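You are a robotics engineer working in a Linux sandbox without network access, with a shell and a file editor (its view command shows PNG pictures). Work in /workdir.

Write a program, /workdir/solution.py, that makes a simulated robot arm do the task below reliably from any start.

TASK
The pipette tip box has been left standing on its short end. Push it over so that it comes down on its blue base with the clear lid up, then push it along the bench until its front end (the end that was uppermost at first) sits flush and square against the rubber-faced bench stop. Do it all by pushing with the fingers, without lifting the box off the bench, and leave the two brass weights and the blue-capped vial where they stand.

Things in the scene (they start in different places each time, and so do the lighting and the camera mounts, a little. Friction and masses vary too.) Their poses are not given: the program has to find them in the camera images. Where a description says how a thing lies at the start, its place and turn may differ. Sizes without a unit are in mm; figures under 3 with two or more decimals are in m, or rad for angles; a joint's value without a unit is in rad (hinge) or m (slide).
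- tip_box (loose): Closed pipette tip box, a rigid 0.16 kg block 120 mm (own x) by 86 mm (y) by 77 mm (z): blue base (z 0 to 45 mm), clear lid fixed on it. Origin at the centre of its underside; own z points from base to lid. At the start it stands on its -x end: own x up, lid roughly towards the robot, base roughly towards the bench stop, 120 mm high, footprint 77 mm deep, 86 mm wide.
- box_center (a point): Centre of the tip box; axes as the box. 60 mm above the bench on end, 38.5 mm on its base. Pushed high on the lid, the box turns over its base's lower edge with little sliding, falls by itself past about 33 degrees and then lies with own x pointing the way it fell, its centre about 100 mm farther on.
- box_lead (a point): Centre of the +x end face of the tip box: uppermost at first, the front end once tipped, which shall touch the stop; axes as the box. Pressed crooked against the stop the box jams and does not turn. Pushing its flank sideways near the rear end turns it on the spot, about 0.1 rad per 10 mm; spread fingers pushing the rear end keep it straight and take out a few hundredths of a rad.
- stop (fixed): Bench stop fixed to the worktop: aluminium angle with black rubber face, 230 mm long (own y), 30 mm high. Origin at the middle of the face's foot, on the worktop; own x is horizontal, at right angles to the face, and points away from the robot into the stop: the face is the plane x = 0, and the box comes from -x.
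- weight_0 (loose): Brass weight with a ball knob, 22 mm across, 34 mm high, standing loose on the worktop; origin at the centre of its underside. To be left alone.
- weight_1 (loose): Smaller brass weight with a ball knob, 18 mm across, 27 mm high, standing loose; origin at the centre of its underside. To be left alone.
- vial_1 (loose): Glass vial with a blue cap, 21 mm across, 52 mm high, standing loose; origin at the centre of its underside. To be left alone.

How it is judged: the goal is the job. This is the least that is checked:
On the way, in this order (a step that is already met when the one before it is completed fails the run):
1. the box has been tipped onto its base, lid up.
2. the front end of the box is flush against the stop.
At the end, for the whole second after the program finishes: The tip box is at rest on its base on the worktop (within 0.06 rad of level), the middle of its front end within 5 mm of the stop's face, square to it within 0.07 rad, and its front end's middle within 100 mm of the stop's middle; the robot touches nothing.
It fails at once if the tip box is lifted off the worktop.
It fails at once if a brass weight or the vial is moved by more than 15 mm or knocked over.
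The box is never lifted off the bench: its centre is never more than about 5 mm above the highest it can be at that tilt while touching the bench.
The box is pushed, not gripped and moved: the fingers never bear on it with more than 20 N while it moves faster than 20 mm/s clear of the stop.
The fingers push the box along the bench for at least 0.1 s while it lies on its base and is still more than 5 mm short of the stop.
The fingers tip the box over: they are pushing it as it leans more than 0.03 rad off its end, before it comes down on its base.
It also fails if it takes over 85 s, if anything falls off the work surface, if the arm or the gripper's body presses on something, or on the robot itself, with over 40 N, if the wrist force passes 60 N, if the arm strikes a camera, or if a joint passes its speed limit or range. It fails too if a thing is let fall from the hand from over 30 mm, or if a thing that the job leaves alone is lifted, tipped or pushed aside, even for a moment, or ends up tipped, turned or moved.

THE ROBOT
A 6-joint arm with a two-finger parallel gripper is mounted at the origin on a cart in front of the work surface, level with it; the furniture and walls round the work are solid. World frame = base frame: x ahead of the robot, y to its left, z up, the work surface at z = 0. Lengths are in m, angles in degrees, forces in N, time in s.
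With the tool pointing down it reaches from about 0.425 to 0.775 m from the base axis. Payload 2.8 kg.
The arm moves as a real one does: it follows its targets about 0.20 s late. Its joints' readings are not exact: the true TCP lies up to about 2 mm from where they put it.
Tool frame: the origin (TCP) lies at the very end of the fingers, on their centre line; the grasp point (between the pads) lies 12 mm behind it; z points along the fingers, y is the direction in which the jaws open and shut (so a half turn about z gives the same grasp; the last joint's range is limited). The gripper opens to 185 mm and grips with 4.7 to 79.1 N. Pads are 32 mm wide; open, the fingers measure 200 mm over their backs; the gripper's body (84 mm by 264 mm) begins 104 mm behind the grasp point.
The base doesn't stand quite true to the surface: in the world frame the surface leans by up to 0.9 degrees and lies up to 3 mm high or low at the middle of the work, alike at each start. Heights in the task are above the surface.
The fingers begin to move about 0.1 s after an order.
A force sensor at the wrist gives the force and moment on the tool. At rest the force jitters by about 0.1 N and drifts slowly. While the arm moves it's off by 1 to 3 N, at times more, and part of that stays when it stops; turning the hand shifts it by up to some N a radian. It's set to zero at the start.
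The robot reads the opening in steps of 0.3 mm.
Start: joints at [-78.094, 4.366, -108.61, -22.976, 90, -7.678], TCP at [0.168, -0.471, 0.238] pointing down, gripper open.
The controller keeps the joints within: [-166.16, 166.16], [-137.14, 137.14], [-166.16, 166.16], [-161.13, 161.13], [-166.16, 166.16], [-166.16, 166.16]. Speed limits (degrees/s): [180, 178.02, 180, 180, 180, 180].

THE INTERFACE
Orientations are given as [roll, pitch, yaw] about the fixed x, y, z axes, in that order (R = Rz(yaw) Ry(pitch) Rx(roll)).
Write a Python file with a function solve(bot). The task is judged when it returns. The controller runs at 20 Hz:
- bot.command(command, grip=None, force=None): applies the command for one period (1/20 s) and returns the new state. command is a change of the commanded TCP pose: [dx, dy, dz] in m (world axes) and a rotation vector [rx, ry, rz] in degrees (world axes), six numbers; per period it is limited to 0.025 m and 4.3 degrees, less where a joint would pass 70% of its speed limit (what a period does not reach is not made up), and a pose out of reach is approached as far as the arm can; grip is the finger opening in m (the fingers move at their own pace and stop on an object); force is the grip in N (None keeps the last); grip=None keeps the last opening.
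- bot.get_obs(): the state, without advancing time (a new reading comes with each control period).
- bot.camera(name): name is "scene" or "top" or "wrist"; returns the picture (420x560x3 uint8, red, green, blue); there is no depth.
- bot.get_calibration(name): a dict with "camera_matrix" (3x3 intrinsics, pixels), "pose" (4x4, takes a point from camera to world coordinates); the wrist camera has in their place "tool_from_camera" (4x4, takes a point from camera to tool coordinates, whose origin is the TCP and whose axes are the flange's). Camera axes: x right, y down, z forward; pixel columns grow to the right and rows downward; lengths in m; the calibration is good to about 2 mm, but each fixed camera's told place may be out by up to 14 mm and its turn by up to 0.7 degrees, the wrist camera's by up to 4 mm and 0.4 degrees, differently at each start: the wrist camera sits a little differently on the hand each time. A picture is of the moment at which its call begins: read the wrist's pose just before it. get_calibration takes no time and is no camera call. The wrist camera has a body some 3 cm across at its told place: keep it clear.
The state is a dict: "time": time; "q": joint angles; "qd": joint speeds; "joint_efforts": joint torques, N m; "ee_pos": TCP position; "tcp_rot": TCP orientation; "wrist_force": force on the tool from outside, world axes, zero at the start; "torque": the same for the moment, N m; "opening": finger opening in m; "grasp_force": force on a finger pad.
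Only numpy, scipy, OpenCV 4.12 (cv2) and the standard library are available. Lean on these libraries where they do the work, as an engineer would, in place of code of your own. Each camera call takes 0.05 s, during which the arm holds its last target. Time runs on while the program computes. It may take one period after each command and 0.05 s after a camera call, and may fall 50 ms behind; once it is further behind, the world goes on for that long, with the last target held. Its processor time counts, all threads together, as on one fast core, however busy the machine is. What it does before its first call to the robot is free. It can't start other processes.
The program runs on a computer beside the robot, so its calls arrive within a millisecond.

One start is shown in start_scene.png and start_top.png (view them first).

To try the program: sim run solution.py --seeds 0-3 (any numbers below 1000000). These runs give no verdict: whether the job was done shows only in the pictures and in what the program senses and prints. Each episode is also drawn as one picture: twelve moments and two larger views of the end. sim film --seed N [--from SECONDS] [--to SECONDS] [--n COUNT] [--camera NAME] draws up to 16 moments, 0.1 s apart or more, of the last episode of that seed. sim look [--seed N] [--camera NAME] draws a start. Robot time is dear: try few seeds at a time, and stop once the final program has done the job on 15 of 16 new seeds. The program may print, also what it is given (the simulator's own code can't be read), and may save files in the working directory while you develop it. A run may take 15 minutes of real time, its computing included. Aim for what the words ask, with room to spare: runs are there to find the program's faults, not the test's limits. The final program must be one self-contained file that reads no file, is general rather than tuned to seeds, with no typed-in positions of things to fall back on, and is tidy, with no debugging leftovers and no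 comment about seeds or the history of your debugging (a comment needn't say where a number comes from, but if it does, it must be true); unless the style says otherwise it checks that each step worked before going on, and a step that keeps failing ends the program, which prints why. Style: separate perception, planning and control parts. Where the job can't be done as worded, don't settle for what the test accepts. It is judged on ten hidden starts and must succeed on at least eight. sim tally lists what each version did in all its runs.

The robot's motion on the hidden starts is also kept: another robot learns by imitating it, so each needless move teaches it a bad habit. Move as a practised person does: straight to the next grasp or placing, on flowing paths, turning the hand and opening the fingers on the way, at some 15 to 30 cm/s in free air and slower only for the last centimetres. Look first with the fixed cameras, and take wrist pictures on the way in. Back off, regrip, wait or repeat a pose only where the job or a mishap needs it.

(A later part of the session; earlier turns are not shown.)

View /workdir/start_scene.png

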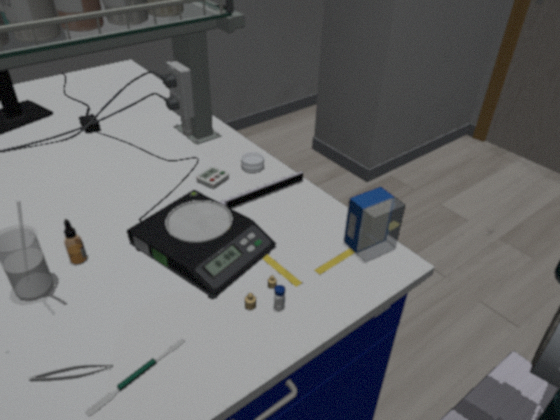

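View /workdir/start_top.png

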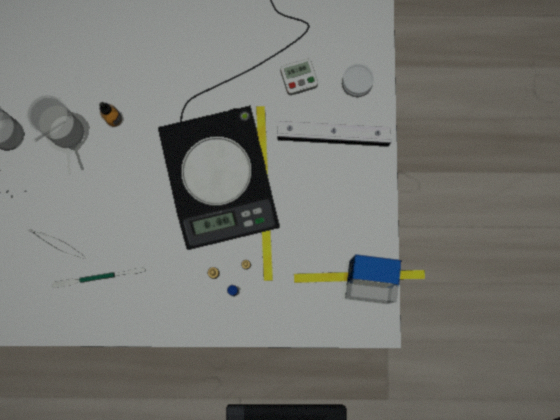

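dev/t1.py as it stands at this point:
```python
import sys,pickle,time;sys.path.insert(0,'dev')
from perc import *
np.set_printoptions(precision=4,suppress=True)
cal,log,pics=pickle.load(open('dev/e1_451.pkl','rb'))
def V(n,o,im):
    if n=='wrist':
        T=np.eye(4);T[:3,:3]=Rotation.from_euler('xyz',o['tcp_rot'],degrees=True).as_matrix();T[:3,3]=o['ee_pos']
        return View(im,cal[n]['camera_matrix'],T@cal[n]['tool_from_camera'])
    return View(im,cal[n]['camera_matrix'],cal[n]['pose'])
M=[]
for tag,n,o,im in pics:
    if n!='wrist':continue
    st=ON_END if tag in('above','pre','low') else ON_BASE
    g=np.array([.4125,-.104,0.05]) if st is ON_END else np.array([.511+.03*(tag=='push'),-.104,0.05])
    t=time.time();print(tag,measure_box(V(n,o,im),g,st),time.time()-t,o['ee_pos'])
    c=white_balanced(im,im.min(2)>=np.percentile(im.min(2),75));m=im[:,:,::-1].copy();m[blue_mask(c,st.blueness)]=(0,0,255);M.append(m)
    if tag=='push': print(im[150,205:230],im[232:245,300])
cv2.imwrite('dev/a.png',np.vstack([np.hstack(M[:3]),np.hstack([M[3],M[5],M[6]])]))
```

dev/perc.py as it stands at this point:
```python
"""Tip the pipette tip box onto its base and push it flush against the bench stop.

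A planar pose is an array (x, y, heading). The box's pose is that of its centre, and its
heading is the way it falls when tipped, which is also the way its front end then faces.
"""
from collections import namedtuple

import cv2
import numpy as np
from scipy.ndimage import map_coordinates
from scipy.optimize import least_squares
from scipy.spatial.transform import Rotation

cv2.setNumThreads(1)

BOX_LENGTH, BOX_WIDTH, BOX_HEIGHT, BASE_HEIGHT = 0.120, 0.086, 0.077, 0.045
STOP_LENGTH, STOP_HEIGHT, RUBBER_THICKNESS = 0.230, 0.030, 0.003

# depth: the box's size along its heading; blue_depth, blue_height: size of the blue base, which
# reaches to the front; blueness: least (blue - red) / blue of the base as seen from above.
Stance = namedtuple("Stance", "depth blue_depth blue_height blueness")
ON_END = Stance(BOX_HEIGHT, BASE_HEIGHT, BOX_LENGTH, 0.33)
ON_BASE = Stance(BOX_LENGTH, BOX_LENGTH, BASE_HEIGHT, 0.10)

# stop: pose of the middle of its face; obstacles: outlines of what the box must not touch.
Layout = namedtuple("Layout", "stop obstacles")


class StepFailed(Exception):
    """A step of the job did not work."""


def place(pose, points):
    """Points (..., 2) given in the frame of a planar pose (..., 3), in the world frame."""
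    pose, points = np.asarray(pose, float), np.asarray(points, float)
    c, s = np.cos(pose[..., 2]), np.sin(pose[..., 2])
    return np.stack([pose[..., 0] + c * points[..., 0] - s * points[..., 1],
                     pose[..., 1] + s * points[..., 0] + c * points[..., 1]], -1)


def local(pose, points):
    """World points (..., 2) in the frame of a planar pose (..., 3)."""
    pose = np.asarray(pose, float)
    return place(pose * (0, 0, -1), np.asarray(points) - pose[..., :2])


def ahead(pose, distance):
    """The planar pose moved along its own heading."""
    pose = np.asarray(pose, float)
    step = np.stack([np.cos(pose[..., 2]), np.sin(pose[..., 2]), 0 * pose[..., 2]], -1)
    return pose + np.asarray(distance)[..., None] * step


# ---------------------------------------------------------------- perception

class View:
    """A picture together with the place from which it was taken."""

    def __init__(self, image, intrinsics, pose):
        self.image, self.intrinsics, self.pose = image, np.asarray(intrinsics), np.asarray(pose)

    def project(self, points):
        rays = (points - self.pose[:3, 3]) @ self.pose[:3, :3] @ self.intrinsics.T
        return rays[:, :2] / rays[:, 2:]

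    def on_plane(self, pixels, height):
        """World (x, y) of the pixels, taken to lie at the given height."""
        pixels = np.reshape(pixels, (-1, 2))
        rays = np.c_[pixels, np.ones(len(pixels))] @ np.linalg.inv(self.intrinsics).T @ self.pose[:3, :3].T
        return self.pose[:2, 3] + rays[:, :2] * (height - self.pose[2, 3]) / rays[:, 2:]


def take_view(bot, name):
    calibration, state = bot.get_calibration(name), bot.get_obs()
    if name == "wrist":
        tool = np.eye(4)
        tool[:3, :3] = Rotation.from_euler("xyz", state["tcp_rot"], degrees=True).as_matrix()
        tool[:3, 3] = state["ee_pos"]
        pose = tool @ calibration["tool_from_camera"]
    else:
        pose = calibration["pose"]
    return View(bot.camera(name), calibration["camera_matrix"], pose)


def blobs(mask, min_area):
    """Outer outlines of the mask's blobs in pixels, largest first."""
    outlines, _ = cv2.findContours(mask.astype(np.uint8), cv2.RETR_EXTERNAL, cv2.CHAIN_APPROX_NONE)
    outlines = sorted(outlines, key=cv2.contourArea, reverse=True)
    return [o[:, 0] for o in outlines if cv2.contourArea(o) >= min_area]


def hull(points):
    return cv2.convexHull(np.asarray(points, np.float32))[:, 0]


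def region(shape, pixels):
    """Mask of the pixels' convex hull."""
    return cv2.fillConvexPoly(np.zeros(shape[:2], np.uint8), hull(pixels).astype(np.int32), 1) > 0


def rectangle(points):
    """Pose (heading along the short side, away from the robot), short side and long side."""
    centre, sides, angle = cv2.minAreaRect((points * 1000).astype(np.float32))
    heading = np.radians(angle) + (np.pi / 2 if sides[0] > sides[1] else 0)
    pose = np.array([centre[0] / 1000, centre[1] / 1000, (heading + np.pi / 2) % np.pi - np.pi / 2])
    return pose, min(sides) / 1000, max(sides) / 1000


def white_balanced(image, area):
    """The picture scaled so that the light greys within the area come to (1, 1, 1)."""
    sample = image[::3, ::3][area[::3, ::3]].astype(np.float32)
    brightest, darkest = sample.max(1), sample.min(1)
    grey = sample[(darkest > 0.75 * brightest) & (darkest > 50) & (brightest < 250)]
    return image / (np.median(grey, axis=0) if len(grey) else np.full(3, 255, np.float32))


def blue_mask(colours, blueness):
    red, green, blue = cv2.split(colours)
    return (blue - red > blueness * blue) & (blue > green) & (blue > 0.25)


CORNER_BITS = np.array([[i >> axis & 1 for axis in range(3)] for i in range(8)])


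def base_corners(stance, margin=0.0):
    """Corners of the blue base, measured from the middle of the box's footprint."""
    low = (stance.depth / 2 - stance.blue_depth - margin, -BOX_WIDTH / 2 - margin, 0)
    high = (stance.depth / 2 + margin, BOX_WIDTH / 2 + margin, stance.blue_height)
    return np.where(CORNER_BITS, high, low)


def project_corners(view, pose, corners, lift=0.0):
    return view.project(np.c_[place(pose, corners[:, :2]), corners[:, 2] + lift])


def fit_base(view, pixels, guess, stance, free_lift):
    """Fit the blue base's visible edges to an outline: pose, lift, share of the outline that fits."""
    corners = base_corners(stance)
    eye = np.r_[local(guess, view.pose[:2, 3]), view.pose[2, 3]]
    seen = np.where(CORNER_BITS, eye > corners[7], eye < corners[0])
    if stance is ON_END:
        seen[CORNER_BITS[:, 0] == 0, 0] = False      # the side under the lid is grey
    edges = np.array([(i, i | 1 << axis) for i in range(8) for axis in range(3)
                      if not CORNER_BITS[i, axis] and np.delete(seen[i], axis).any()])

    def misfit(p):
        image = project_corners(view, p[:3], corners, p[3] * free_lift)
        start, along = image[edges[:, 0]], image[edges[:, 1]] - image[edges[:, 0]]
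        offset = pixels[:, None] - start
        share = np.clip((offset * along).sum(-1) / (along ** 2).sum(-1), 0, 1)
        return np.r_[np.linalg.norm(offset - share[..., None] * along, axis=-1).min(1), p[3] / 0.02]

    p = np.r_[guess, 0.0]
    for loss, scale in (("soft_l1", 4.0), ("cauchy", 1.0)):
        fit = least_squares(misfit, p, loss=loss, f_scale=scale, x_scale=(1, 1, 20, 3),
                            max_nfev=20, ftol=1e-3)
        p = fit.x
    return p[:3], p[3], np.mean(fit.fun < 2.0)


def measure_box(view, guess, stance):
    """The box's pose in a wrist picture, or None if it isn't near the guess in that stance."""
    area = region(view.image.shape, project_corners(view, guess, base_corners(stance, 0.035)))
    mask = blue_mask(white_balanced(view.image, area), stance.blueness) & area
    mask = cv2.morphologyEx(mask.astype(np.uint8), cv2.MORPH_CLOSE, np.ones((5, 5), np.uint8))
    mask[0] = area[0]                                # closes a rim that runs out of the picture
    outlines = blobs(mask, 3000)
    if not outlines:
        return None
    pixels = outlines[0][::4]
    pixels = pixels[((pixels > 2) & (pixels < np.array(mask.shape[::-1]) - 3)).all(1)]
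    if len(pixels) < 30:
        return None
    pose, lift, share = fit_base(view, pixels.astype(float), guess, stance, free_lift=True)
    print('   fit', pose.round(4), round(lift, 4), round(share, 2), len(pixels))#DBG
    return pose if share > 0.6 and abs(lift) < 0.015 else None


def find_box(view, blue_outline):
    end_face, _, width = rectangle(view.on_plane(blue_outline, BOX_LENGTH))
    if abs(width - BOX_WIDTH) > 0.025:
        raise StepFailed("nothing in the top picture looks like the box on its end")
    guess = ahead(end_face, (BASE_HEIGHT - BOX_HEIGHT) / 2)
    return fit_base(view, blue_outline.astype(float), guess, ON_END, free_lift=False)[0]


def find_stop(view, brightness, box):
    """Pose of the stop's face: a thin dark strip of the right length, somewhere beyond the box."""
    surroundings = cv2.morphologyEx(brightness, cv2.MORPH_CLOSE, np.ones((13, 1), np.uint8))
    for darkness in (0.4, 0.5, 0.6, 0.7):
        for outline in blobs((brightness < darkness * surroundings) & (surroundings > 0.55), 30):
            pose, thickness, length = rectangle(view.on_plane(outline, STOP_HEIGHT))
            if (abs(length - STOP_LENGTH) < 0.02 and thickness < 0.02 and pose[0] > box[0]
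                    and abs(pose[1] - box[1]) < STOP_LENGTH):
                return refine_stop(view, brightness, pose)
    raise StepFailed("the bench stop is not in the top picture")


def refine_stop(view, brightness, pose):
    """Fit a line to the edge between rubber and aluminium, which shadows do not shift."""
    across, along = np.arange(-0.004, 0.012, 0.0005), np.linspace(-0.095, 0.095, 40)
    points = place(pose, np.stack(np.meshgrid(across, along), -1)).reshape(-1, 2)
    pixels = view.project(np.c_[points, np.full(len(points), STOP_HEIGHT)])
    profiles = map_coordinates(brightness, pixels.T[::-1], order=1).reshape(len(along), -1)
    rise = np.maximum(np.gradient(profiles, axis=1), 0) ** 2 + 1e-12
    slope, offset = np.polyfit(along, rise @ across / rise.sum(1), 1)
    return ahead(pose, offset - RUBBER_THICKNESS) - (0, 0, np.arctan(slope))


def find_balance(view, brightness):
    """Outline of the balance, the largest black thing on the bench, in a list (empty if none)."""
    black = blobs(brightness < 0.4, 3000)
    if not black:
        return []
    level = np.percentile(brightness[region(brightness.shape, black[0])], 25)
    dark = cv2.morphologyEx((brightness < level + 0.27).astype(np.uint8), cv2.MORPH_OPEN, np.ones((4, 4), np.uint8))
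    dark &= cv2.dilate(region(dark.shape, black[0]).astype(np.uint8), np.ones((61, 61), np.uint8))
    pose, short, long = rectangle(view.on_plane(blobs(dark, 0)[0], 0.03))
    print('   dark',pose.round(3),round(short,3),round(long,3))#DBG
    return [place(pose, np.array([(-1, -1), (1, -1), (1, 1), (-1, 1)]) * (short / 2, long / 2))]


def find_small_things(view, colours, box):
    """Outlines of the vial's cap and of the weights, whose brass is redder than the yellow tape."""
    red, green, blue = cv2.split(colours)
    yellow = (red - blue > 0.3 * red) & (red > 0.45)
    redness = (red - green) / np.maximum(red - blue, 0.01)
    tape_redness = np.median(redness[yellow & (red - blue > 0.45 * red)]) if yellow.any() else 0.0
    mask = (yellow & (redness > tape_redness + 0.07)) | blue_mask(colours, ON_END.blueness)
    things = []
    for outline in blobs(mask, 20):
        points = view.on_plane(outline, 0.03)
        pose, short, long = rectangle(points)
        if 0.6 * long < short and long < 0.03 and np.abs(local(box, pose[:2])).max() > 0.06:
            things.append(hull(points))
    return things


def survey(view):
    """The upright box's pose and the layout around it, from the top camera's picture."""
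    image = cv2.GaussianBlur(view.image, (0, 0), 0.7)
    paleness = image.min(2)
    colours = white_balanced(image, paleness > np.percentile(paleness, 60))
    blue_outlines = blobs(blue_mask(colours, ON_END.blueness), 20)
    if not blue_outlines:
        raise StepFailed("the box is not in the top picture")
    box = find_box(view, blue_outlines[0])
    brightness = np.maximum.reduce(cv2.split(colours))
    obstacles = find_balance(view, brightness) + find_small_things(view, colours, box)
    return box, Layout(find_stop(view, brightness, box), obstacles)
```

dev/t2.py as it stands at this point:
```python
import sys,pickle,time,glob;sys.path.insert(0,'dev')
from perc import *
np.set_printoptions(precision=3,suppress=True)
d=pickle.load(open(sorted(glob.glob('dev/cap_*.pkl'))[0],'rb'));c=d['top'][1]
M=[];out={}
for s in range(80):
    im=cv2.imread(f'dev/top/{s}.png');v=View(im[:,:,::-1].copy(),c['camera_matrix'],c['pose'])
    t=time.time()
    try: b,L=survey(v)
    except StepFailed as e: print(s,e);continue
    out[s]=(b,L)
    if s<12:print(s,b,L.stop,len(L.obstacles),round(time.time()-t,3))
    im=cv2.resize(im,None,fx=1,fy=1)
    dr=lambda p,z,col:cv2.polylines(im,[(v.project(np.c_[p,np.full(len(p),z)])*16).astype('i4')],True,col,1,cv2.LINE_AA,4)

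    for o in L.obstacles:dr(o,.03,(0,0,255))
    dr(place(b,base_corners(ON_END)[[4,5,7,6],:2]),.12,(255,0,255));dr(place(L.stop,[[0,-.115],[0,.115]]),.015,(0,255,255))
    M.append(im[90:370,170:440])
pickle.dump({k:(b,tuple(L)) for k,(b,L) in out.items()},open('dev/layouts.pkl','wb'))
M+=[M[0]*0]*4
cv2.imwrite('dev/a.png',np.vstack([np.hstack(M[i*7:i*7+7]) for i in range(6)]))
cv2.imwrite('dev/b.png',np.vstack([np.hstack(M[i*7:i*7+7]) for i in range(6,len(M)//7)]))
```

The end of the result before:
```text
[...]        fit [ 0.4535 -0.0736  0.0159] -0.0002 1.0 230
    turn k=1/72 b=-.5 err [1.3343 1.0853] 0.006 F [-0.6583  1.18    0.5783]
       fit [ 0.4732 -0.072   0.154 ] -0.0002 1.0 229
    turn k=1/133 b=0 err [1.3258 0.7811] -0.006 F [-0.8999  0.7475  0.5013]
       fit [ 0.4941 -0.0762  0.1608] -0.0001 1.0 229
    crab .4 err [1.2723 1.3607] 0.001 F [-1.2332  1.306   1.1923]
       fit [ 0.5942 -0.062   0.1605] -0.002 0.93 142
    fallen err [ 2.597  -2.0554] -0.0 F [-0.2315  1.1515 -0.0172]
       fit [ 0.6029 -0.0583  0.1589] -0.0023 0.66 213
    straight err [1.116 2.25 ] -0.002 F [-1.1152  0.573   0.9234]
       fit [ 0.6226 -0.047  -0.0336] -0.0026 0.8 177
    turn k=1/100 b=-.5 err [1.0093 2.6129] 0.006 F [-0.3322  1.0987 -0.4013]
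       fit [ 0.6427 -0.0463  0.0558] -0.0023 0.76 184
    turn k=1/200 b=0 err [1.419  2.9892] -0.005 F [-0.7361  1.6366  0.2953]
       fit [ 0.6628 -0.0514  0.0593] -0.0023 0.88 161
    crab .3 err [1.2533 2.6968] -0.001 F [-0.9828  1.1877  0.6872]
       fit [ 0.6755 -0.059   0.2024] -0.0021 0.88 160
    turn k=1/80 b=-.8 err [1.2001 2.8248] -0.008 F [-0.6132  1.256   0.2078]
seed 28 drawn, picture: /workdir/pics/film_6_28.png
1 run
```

```bash
cd /workdir; python3 - <<'E'
s=open('dev/perc.py').read()
a=s.index('def measure_box(');b=s.index('def find_box(')
s=s[:a]+'''def base_outline(view, guess, stance):
    """Outermost pixels of the blue base near the guess; under the lid only a pale rim shows."""
    area = region(view.image.shape, project_corners(view, guess, base_corners(stance, 0.035)))
    colours = white_balanced(view.image, area)
    mask = blue_mask(colours)
    if stance is ON_BASE:
        tint = cv2.blur((colours[..., 2] - colours[..., 0]) / (colours[..., 2] + 0.1), (2, 2))
        mask |= (cv2.morphologyEx(tint, cv2.MORPH_TOPHAT, np.ones((15, 15), np.uint8)) > 0.07) & (tint > 0.05)
    _, labels, stats, _ = cv2.connectedComponentsWithStats((mask & area).astype(np.uint8))
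    long_enough = stats[:, 2:4].max(1) > 60
    long_enough[0] = False
    pixels = np.argwhere(long_enough[labels])[:, ::-1]
    if len(pixels) == 0:
        return pixels
    offset = pixels - (pixels.min(0) + pixels.max(0)) / 2
    sector = np.round(np.arctan2(offset[:, 1], offset[:, 0]) * 25)
    far_first = np.argsort(-np.hypot(*offset.T))
    pixels = pixels[far_first[np.unique(sector[far_first], return_index=True)[1]]]
    return pixels[((pixels > 2) & (pixels < np.array(mask.shape[::-1]) - 3)).all(1)]


def measure_box(view, guess, stance):
    """The box's pose in a wrist picture, or None if it isn't near the guess in that stance."""
    pixels = base_outline(view, guess, stance)
    if len(pixels) < 40:
        return None
    pose, lift, share = fit_base(view, pixels.astype(float), guess, stance, free_lift=True)
    print('   fit', pose.round(4), round(lift, 4), round(share, 2), len(pixels))#DBG
    return pose if share > 0.7 and abs(lift) < 0.015 else None


'''+s[b:]
s=s.replace("def blue_mask(colours, blueness):","def blue_mask(colours):").replace("blueness * blue","0.33 * blue").replace(", ON_END.blueness)",")")
s=s.replace('''# reaches to the front; blueness: least (blue - red) / blue of the base as seen from above.''','# reaches to the front.').replace(" blue_height blueness"," blue_height").replace("BOX_LENGTH, 0.33)","BOX_LENGTH)").replace("BASE_HEIGHT, 0.10)","BASE_HEIGHT)")
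s=s.replace("    print('   dark',pose.round(3),round(short,3),round(long,3))#DBG\n","")
open('dev/perc.py','w').write(s)
E
sed -i '/c=white_balanced/d;/tag==.push.: print/d;/imwrite/d' dev/t1.py; python3 dev/t1.py
cat > dev/plan.py <<'E'


# ---------------------------------------------------------------- planning
#
# Two spread fingers on the rear of the box steer it: it turns and side-steps with the hand as
# long as friction holds and the line of the push passes between them. A stroke is an array
# (forward, sideways, turn): the motion of the box's centre in its own frame, at steady rates.

FALL_DISTANCE = (BOX_HEIGHT + BOX_LENGTH) / 2
RUN_IN = 0.015          # the last stretch before the stop is pushed straight
MAX_LEVER = 0.026       # how far off centre the line of the push may cross the rear face
MAX_SLIP = 0.8          # sideways over forward motion
CLEARANCE = 0.015       # room wanted between the box and anything else
MIN_CLEARANCE = 0.003


def sweep(pose, stroke, count):
    """Poses (..., count, 3) that the box passes through on strokes (..., 3)."""
    part = np.asarray(stroke)[..., None, :] * np.linspace(0, 1, count)[:, None]
    start = np.asarray(pose)[..., None, :]
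    halfway = start + part * (0, 0, 0.5)
    position = place(halfway, part[..., :2] * np.sinc(part[..., 2:] / (2 * np.pi)))
    return np.concatenate([position, start[..., 2:] + part[..., 2:]], -1)


def steering_cost(stroke, stance):
    """How near the strokes come to the box breaking away from the fingers (infinite beyond)."""
    forward, sideways, turn = np.moveaxis(stroke, -1, 0)
    forward = np.maximum(forward, 1e-6)
    friction_radius_squared = (stance.depth ** 2 + BOX_WIDTH ** 2) / 4
    lever = np.abs(friction_radius_squared * turn + stance.depth / 2 * sideways) / forward / MAX_LEVER
    slip = np.abs(sideways) / forward / MAX_SLIP
    return np.where(np.maximum(lever, slip) > 1.001, np.inf, lever ** 4 + slip ** 2 + 2 * slip ** 4)


class Planner:
    """Chooses strokes that bring the box square to the stop, clear of everything else."""

    def __init__(self, layout):
        self.stop = layout.stop
        edge_points = [np.linspace(a, b, int(np.linalg.norm(b - a) / 0.01) + 1, endpoint=False)
                       for outline in layout.obstacles for a, b in zip(outline, np.roll(outline, -1, 0))]
        points = np.vstack([np.empty((0, 2))] + edge_points)
        beside_lane = np.abs(points[:, 1] - self.stop[1]) < STOP_LENGTH / 2 + 0.08
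        self.obstacle_points = points[beside_lane & (points[:, 0] < self.stop[0] + 0.02)]

    def error(self, box):
        """Gap to the stop, offset along it and heading error of the lying box's front end."""
        across, along = np.moveaxis(local(self.stop, ahead(box, BOX_LENGTH / 2)[..., :2]), -1, 0)
        return -across, along, box[..., 2] - self.stop[2]

    def room_cost(self, poses, stance, allowed=CLEARANCE):
        """Cost of paths (..., count, 3) for passing near obstacles or out of the stop's lane."""
        outside = np.abs(local(poses[..., None, :], self.obstacle_points)) - (stance.depth / 2, BOX_WIDTH / 2)
        room = np.maximum(outside[..., 0], outside[..., 1]).min((-1, -2), initial=1.0)
        # The bench is only known to reach as far to the side as the stop that is fixed to it.
        overhang = np.abs(poses[..., 1] - self.stop[1]).max(-1) + BOX_WIDTH / 2 - STOP_LENGTH / 2
        cost = (np.maximum(allowed - room, 0) / 0.004) ** 2 + (np.maximum(overhang, 0) / 0.008) ** 2
        return np.where(room < MIN_CLEARANCE, np.inf, cost)

    def push(self, box):
        """Cost and strokes (a turn, then a side-step) that take the lying box to the run-in."""
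        share, slip, drift = (grid.ravel() for grid in np.meshgrid(
            (0.3, 0.5, 0.75, 1.0), np.linspace(-MAX_SLIP, MAX_SLIP, 17), (-0.25, 0.0, 0.25)))
        crooked = box[2] - self.stop[2]
        travel = -local(self.stop, box[:2])[0] - BOX_LENGTH / 2 - RUN_IN
        if travel < 0.001:
            return (0.0 if abs(crooked) < 0.03 else np.inf), []
        progress = (np.cos(crooked / 2) - slip * np.sin(crooked / 2)) * np.sinc(crooked / (2 * np.pi))
        forward, rest = share * travel / progress, (1 - share) * travel
        turn = np.c_[forward, slip * forward, np.full_like(slip, -crooked)]
        side_step = np.c_[rest, drift * rest, 0 * rest]
        cost = steering_cost(turn, ON_BASE) + steering_cost(side_step, ON_BASE) + 0.2 * share
        best = np.argsort(cost)[:min(np.isfinite(cost).sum(), 60)]
        if len(best) == 0:
            return np.inf, []
        path = sweep(box, turn[best], 5)
        path = np.concatenate([path, sweep(path[:, -1], side_step[best], 3)[:, 1:]], 1)
        offset = np.abs(self.error(path[:, -1])[1])
        cost = (cost[best] + self.room_cost(path, ON_BASE)
                + (offset / 0.1) ** 2 + (np.maximum(offset - 0.06, 0) / 0.008) ** 2)
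        choice = best[cost.argmin()]
        return cost.min(), [turn[choice], side_step[choice]]

    def aim(self, box):
        """The stroke that turns the box while still on end, or None if it can fall as it stands."""
        extra_move_cost = 3.0
        best_cost, best_stroke = self.push(ahead(box, FALL_DISTANCE))[0], None
        print('   direct',round(best_cost,2))#DBG
        if best_cost < extra_move_cost + 1:
            return None
        forward, slip, turn = (grid.ravel() for grid in np.meshgrid(
            (0.012, 0.02, 0.03, 0.045, 0.06), np.linspace(-MAX_SLIP, MAX_SLIP, 9), np.arange(-10, 11) * 0.06))
        strokes = np.c_[forward, slip * forward, turn]
        strokes = strokes[np.isfinite(steering_cost(strokes, ON_END))]
        paths = sweep(box, strokes, 4)
        fallen = ahead(paths[:, -1], FALL_DISTANCE)
        cost = (extra_move_cost + steering_cost(strokes, ON_END) + 10 * strokes[:, 0]
                + self.room_cost(paths[:, 1:], ON_END))
        gap, offset, crooked = self.error(fallen)
        outlook = (self.room_cost(fallen[:, None], ON_BASE) + (offset / 0.1) ** 2
                   + (0.15 * crooked / np.maximum(gap - RUN_IN, 0.003)) ** 2)
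        for i in np.argsort(cost + outlook)[:25]:
            total = cost[i] + self.push(fallen[i])[0] if gap[i] > 0.012 else np.inf
            if total < best_cost:
                best_cost, best_stroke = total, strokes[i]
        print('   aim',round(best_cost,2),best_stroke)#DBG
        if not np.isfinite(best_cost):
            raise StepFailed("there is no room to tip the box and bring it square to the stop")
        return best_stroke
E
cat > dev/t3.py <<'E'
import time,pickle,io,contextlib
exec(open('dev/perc.py').read()+open('dev/plan.py').read())
np.set_printoptions(precision=3,suppress=True)
for k,(b,L) in pickle.load(open('dev/layouts.pkl','rb')).items():
    P=Planner(Layout(*L));t=time.time();f=io.StringIO()
    try:
        with contextlib.redirect_stdout(f): s=P.aim(b)
    except StepFailed as e: print(k,'FAIL');continue
    t=time.time()-t
    b2=ahead(b if s is None else sweep(b,s,2)[-1],FALL_DISTANCE);c,st=P.push(b2);e0=P.error(b2)
    path=[b2[None]]
    for q in st:path.append(sweep(path[-1][-1],q,10))
    path=np.vstack(path);room=(np.abs(local(path[:,None],P.obstacle_points))-(.06,.043)).max(-1).min()
    print(k,' '.join(f.getvalue().split()),'|',np.array(e0),*st,'off %.3f room %.3f t %.2f'%(P.error(path[-1])[1],room,t))
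E
python3 dev/t3.py
```

```text
   fit [ 0.4197 -0.117  -0.0034] -0.0066 0.99 158
above [ 0.4197 -0.117  -0.0034] 0.018272876739501953 [ 0.3261 -0.1052  0.1811]
   fit [ 0.4192 -0.117  -0.0029] -0.0036 1.0 101
pre [ 0.4192 -0.117  -0.0029] 0.013202190399169922 [ 0.3261 -0.1046  0.1013]
   fit [ 0.4191 -0.117  -0.0017] -0.001 0.95 90
low [ 0.4191 -0.117  -0.0017] 0.014987707138061523 [ 0.326  -0.1045  0.026 ]
   fit [ 0.5194 -0.1178  0.0012] -0.0016 0.92 158
fallen [ 0.5194 -0.1178  0.0012] 0.013343095779418945 [ 0.4436 -0.1047  0.1229]
   fit [ 0.5191 -0.1178  0.0003] -0.005 0.92 120
back [ 0.5191 -0.1178  0.0003] 0.015129804611206055 [ 0.4124 -0.1041  0.0915]
   fit [ 0.5192 -0.1178 -0.    ] -0.0026 0.92 114
down [ 0.5192 -0.1178 -0.    ] 0.015599966049194336 [ 0.4111 -0.1047  0.0215]
   fit [ 0.5429 -0.1174 -0.0024] -0.0023 0.9 124
push [ 0.5429 -0.1174 -0.0024] 0.016274452209472656 [ 0.4708 -0.1047  0.0208]
0 FAIL
1 direct 0.43 | [ 0.122 -0.044 -0.262] [ 0.081 -0.008  0.262] [0.026 0.    0.   ] off -0.047 room 0.113 t 0.00
2 direct 0.14 | [ 0.121  0.02  -0.05 ] [ 0.032 -0.003  0.05 ] [0.074 0.    0.   ] off 0.019 room 0.014 t 0.00
3 direct 0.23 | [ 0.105  0.001 -0.235] [ 0.068 -0.007  0.235] [0.022 0.    0.   ] off 0.001 room 0.055 t 0.00
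4 direct 0.27 | [ 0.123 -0.047  0.026] [ 0.032  0.003 -0.026] [0.075 0.    0.   ] off -0.044 room 0.072 t 0.00
5 direct 0.1 | [ 0.152  0.02  -0.012] [0.041 0.    0.012] [0.096 0.    0.   ] off 0.021 room 0.027 t 0.00
6 direct 0.24 | [ 0.068 -0.02  -0.127] [ 0.039 -0.004  0.127] [0.013 0.    0.   ] off -0.019 room 0.060 t 0.00
7 direct inf aim 4.77 [ 0.06 -0.012 -0.3 ] | [0.084 0.031 0.062] [ 0.051 -0.005 -0.062] [0.017 0.    0.   ] off 0.024 room 0.014 t 0.03
8 direct 0.35 | [ 0.112 -0.038 -0.2  ] [ 0.073 -0.007  0.2  ] [0.024 0.    0.   ] off -0.041 room 0.100 t 0.00
9 direct 6.79 aim 3.89 [ 0.03 0.006 -0.18 ] | [0.037 0.054 0.049] [ 0.017  0.002 -0.049] [0.005 0.    0.   ] off 0.053 room 0.015 t 0.02
10 direct 0.43 | [ 0.153 -0.07   0.188] [ 0.141  0.028 -0.188] [ 0. -0.  0.] off -0.040 room 0.069 t 0.00
11 direct 0.39 | [ 0.089 -0.053 -0.08 ] [0.037 0.    0.08 ] [0.037 0.    0.   ] off -0.049 room 0.088 t 0.00
12 direct 0.08 | [ 0.054 -0.013 -0.005] [0.012 0.    0.005] [0.027 0.    0.   ] off -0.013 room 0.059 t 0.00
13 direct inf aim 4.54 [ 0.06 -0.024 -0.06 ] | [ 0.079 -0.003 -0.236] [ 0.064 -0.013  0.236] [0. 0. 0.] off -0.009 room 0.023 t 0.03
14 direct 0.1 | [ 0.171 -0.022 -0.016] [0.047 0.    0.016] [0.109 0.    0.   ] off -0.021 room 0.102 t 0.00
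15 direct 0.13 | [ 0.074 -0.012  0.068] [ 0.029  0.003 -0.068] [0.029 0.    0.   ] off -0.012 room 0.046 t 0.00
16 direct 0.19 | [ 0.163 -0.025  0.221] [ 0.112  0.011 -0.221] [0.037 0.    0.   ] off -0.015 room 0.071 t 0.00
17 direct 0.26 | [ 0.092 -0.044  0.005] [ 0.023  0.002 -0.005] [0.054 0.    0.   ] off -0.042 room 0.089 t 0.00
18 direct 0.21 | [ 0.126 -0.033  0.107] [ 0.056  0.006 -0.107] [0.055 0.    0.   ] off -0.030 room 0.070 t 0.00
19 direct 0.18 | [ 0.087 -0.009  0.127] [ 0.054  0.005 -0.127] [0.018 0.    0.   ] off -0.007 room 0.037 t 0.00
20 direct 0.33 | [0.08  0.014 0.265] [ 0.066  0.013 -0.265] [0. 0. 0.] off 0.020 room 0.037 t 0.00
21 direct 0.07 | [ 0.124  0.008 -0.023] [0.033 0.    0.023] [0.076 0.    0.   ] off 0.009 room 0.020 t 0.00
22 direct inf aim 4.91 [ 0.06 -0.012 -0.3 ] | [ 0.036  0.045 -0.071] [ 0.021 -0.004  0.071] [0. 0. 0.] off 0.044 room 0.017 t 0.02
23 direct 0.45 | [ 0.06  -0.056 -0.069] [ 0.022 -0.002  0.069] [0.022 0.    0.   ] off -0.055 room 0.081 t 0.00
24 direct 0.13 | [ 0.134  0.012 -0.136] [ 0.06  -0.006  0.136] [0.059 0.    0.   ] off 0.010 room 0.051 t 0.00
25 direct 0.14 | [ 0.103 -0.013  0.103] [ 0.044  0.004 -0.103] [0.044 0.    0.   ] off -0.013 room 0.062 t 0.00
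26 direct 0.19 | [ 0.122  0.005 -0.241] [ 0.08  -0.008  0.241] [0.026 0.    0.   ] off 0.002 room 0.058 t 0.00
27 direct 0.75 | [ 0.055 -0.065 -0.127] [0.04  0.    0.127] [ 0. -0.  0.] off -0.060 room 0.103 t 0.00
28 direct 0.26 | [0.199 0.006 0.373] [ 0.094  0.009 -0.373] [0.09 0.   0.  ] off 0.010 room 0.015 t 0.00
29 direct 0.31 | [0.081 0.036 0.135] [ 0.05   0.005 -0.135] [0.016 0.    0.   ] off 0.036 room 0.017 t 0.00
30 direct inf aim 3.95 [ 0.045 0. -0.18 ] | [ 0.072  0.029 -0.231] [ 0.057 -0.011  0.231] [0. 0. 0.] off 0.025 room 0.017 t 0.02
31 direct 0.1 | [ 0.106  0.017 -0.029] [0.027 0.    0.029] [0.063 0.    0.   ] off 0.018 room 0.030 t 0.00
32 direct 0.44 | [ 0.134 -0.063 -0.059] [0.036 0.    0.059] [0.084 0.    0.   ] off -0.060 room 0.095 t 0.00
33 direct 0.35 | [ 0.117 -0.053  0.058] [ 0.031  0.003 -0.058] [0.071 0.    0.   ] off -0.052 room 0.101 t 0.00
34 direct 0.34 | [0.125 0.049 0.114] [ 0.055  0.    -0.114] [0.055 0.    0.   ] off 0.045 room 0.016 t 0.00
35 direct 0.1 | [ 0.087 -0.017  0.025] [ 0.021  0.    -0.025] [0.05 0.   0.  ] off -0.018 room 0.094 t 0.00
36 direct 0.16 | [ 0.111 -0.01   0.151] [ 0.048  0.005 -0.151] [0.048 0.    0.   ] off -0.011 room 0.065 t 0.00
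37 direct 72.19 aim 4.78 [0.06 0. 0.42] | [ 0.048 -0.063  0.019] [ 0.017  0.003 -0.019] [0.016 0.    0.   ] off -0.060 room 0.122 t 0.02
38 direct 0.06 | [ 0.152 -0.008 -0.034] [0.041 0.    0.034] [0.096 0.    0.   ] off -0.006 room 0.081 t 0.00
39 direct 0.33 | [0.082 0.045 0.031] [ 0.034 -0.003 -0.031] [0.034 0.    0.   ] off 0.040 room 0.014 t 0.00
40 direct 0.13 | [ 0.132 -0.027 -0.035] [0.035 0.    0.035] [0.082 0.    0.   ] off -0.026 room 0.066 t 0.00
41 direct 0.11 | [ 0.068 -0.018  0.024] [ 0.016  0.002 -0.024] [0.037 0.    0.   ] off -0.017 room 0.089 t 0.00
42 direct 0.09 | [ 0.102 -0.017  0.026] [ 0.026  0.    -0.026] [0.061 0.    0.   ] off -0.018 room 0.080 t 0.00
43 direct 4.86 aim 4.0 [0.045 0. 0.24 ] | [ 0.131 -0.054 -0.038] [0.035 0.    0.038] [0.081 0.    0.   ] off -0.052 room 0.121 t 0.02
44 direct inf aim 4.13 [ 0.045 -0.009 -0.12 ] | [ 0.09   0.049 -0.262] [ 0.076 -0.015  0.262] [0. 0. 0.] off 0.040 room 0.016 t 0.02
45 direct 0.08 | [ 0.096  0.004 -0.058] [ 0.024 -0.002  0.058] [0.057 0.    0.   ] off 0.005 room 0.064 t 0.00
46 direct 0.13 | [ 0.109 -0.008  0.112] [ 0.047  0.005 -0.112] [0.047 0.    0.   ] off -0.008 room 0.078 t 0.00
47 direct 1.23 | [0.069 0.046 0.388] [ 0.054  0.016 -0.388] [0. 0. 0.] off 0.049 room 0.013 t 0.00
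48 direct 1.13 | [0.12  0.059 0.087] [ 0.078 -0.008 -0.087] [0.026 0.    0.   ] off 0.049 room 0.012 t 0.00
49 direct 1.57 | [0.049 0.027 0.327] [ 0.034  0.017 -0.327] [ 0. -0.  0.] off 0.030 room 0.037 t 0.00
50 direct 0.4 | [ 0.143  0.059 -0.036] [ 0.038 -0.004  0.036] [0.089 0.    0.   ] off 0.057 room 0.018 t 0.00
51 direct 0.3 | [ 0.119 -0.04   0.174] [ 0.078  0.008 -0.174] [0.026 0.    0.   ] off -0.036 room 0.081 t 0.00
52 direct 0.11 | [ 0.149 -0.003 -0.129] [ 0.04  -0.004  0.129] [0.094 0.    0.   ] off -0.002 room 0.035 t 0.00
53 direct 0.34 | [0.057 0.041 0.087] [ 0.032  0.003 -0.087] [0.01 0.   0.  ] off 0.040 room 0.039 t 0.00
54 direct 0.12 | [ 0.13  -0.    -0.111] [ 0.035 -0.003  0.111] [0.08 0.   0.  ] off 0.001 room 0.061 t 0.00
55 direct 0.33 | [0.094 0.023 0.26 ] [ 0.078  0.008 -0.26 ] [0. 0. 0.] off 0.025 room 0.024 t 0.00
56 direct 0.13 | [ 0.081  0.01  -0.081] [ 0.033 -0.003  0.081] [0.033 0.    0.   ] off 0.010 room 0.055 t 0.00
57 direct 0.36 | [ 0.083 -0.039  0.196] [ 0.051  0.01  -0.196] [0.017 0.    0.   ] off -0.036 room 0.089 t 0.00
58 direct 45.87 aim 18.97 [ 0.012 -0.01 0.18 ] | [ 0.018 -0.087 -0.   ] [0.001 0.    0.   ] [0.002 0.001 0.   ] off -0.086 room 0.133 t 0.00
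59 direct 0.46 | [ 0.105 -0.059  0.142] [ 0.091  0.018 -0.142] [0. 0. 0.] off -0.043 room 0.089 t 0.00
60 FAIL
61 direct 2.54 | [0.118 0.065 0.135] [ 0.102 -0.01  -0.135] [ 0. -0.  0.] off 0.054 room 0.009 t 0.00
62 direct 0.48 | [0.111 0.044 0.264] [ 0.095  0.    -0.264] [ 0. -0.  0.] off 0.041 room 0.015 t 0.00
63 direct 0.17 | [ 0.139  0.032 -0.051] [ 0.037 -0.004  0.051] [0.086 0.    0.   ] off 0.031 room 0.029 t 0.00
64 direct 0.35 | [ 0.161 -0.056 -0.029] [0.044 0.004 0.029] [0.102 0.    0.   ] off -0.050 room 0.097 t 0.00
65 direct 0.25 | [ 0.094 -0.013 -0.211] [ 0.059 -0.006  0.211] [0.019 0.    0.   ] off -0.012 room 0.047 t 0.00
66 direct inf aim 5.04 [ 0.045 -0.018 -0.12 ] | [ 0.047  0.046 -0.035] [ 0.016 -0.002  0.035] [0.016 0.    0.   ] off 0.047 room 0.015 t 0.02
67 direct 0.09 | [ 0.15  -0.017  0.026] [ 0.04   0.    -0.026] [0.094 0.    0.   ] off -0.018 room 0.062 t 0.00
68 direct 0.52 | [ 0.127 -0.058 -0.212] [0.084 0.    0.212] [0.028 0.    0.   ] off -0.054 room 0.112 t 0.00
69 direct 0.25 | [ 0.075 -0.024 -0.139] [ 0.045 -0.005  0.139] [0.015 0.    0.   ] off -0.023 room 0.078 t 0.00
70 direct 0.25 | [ 0.14   0.002 -0.365] [ 0.096 -0.019  0.365] [0.03 0.   0.  ] off -0.013 room 0.055 t 0.00
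71 direct 0.55 | [ 0.116 -0.062 -0.188] [0.075 0.    0.188] [0.025 0.    0.   ] off -0.057 room 0.116 t 0.00
72 direct 0.7 | [ 0.143 -0.075 -0.178] [ 0.039 -0.008  0.178] [0.089 0.022 0.   ] off -0.053 room 0.092 t 0.00
73 direct 0.34 | [ 0.175 -0.041 -0.259] [ 0.081 -0.008  0.259] [0.079 0.    0.   ] off -0.044 room 0.093 t 0.00
74 direct 0.07 | [0.137 0.009 0.031] [ 0.037  0.    -0.031] [0.085 0.    0.   ] off 0.008 room 0.063 t 0.00
75 direct 0.22 | [0.098 0.006 0.21 ] [ 0.062  0.006 -0.21 ] [0.02 0.   0.  ] off 0.006 room 0.065 t 0.00
76 direct 0.2 | [ 0.148 -0.034  0.099] [ 0.04   0.004 -0.099] [0.093 0.    0.   ] off -0.034 room 0.102 t 0.00
77 direct 30.02 aim 4.46 [ 0.045 -0.009 0.36 ] | [ 0.06  -0.067  0.085] [ 0.045  0.009 -0.085] [ 0. -0.  0.] off -0.061 room 0.110 t 0.02
78 direct 0.34 | [ 0.115  0.049 -0.084] [ 0.05  -0.005  0.084] [0.05 0.   0.  ] off 0.047 room 0.016 t 0.00
79 direct 0.34 | [ 0.171 -0.057  0.088] [ 0.118  0.024 -0.088] [0.039 0.    0.   ] off -0.033 room 0.066 t 0.00
```

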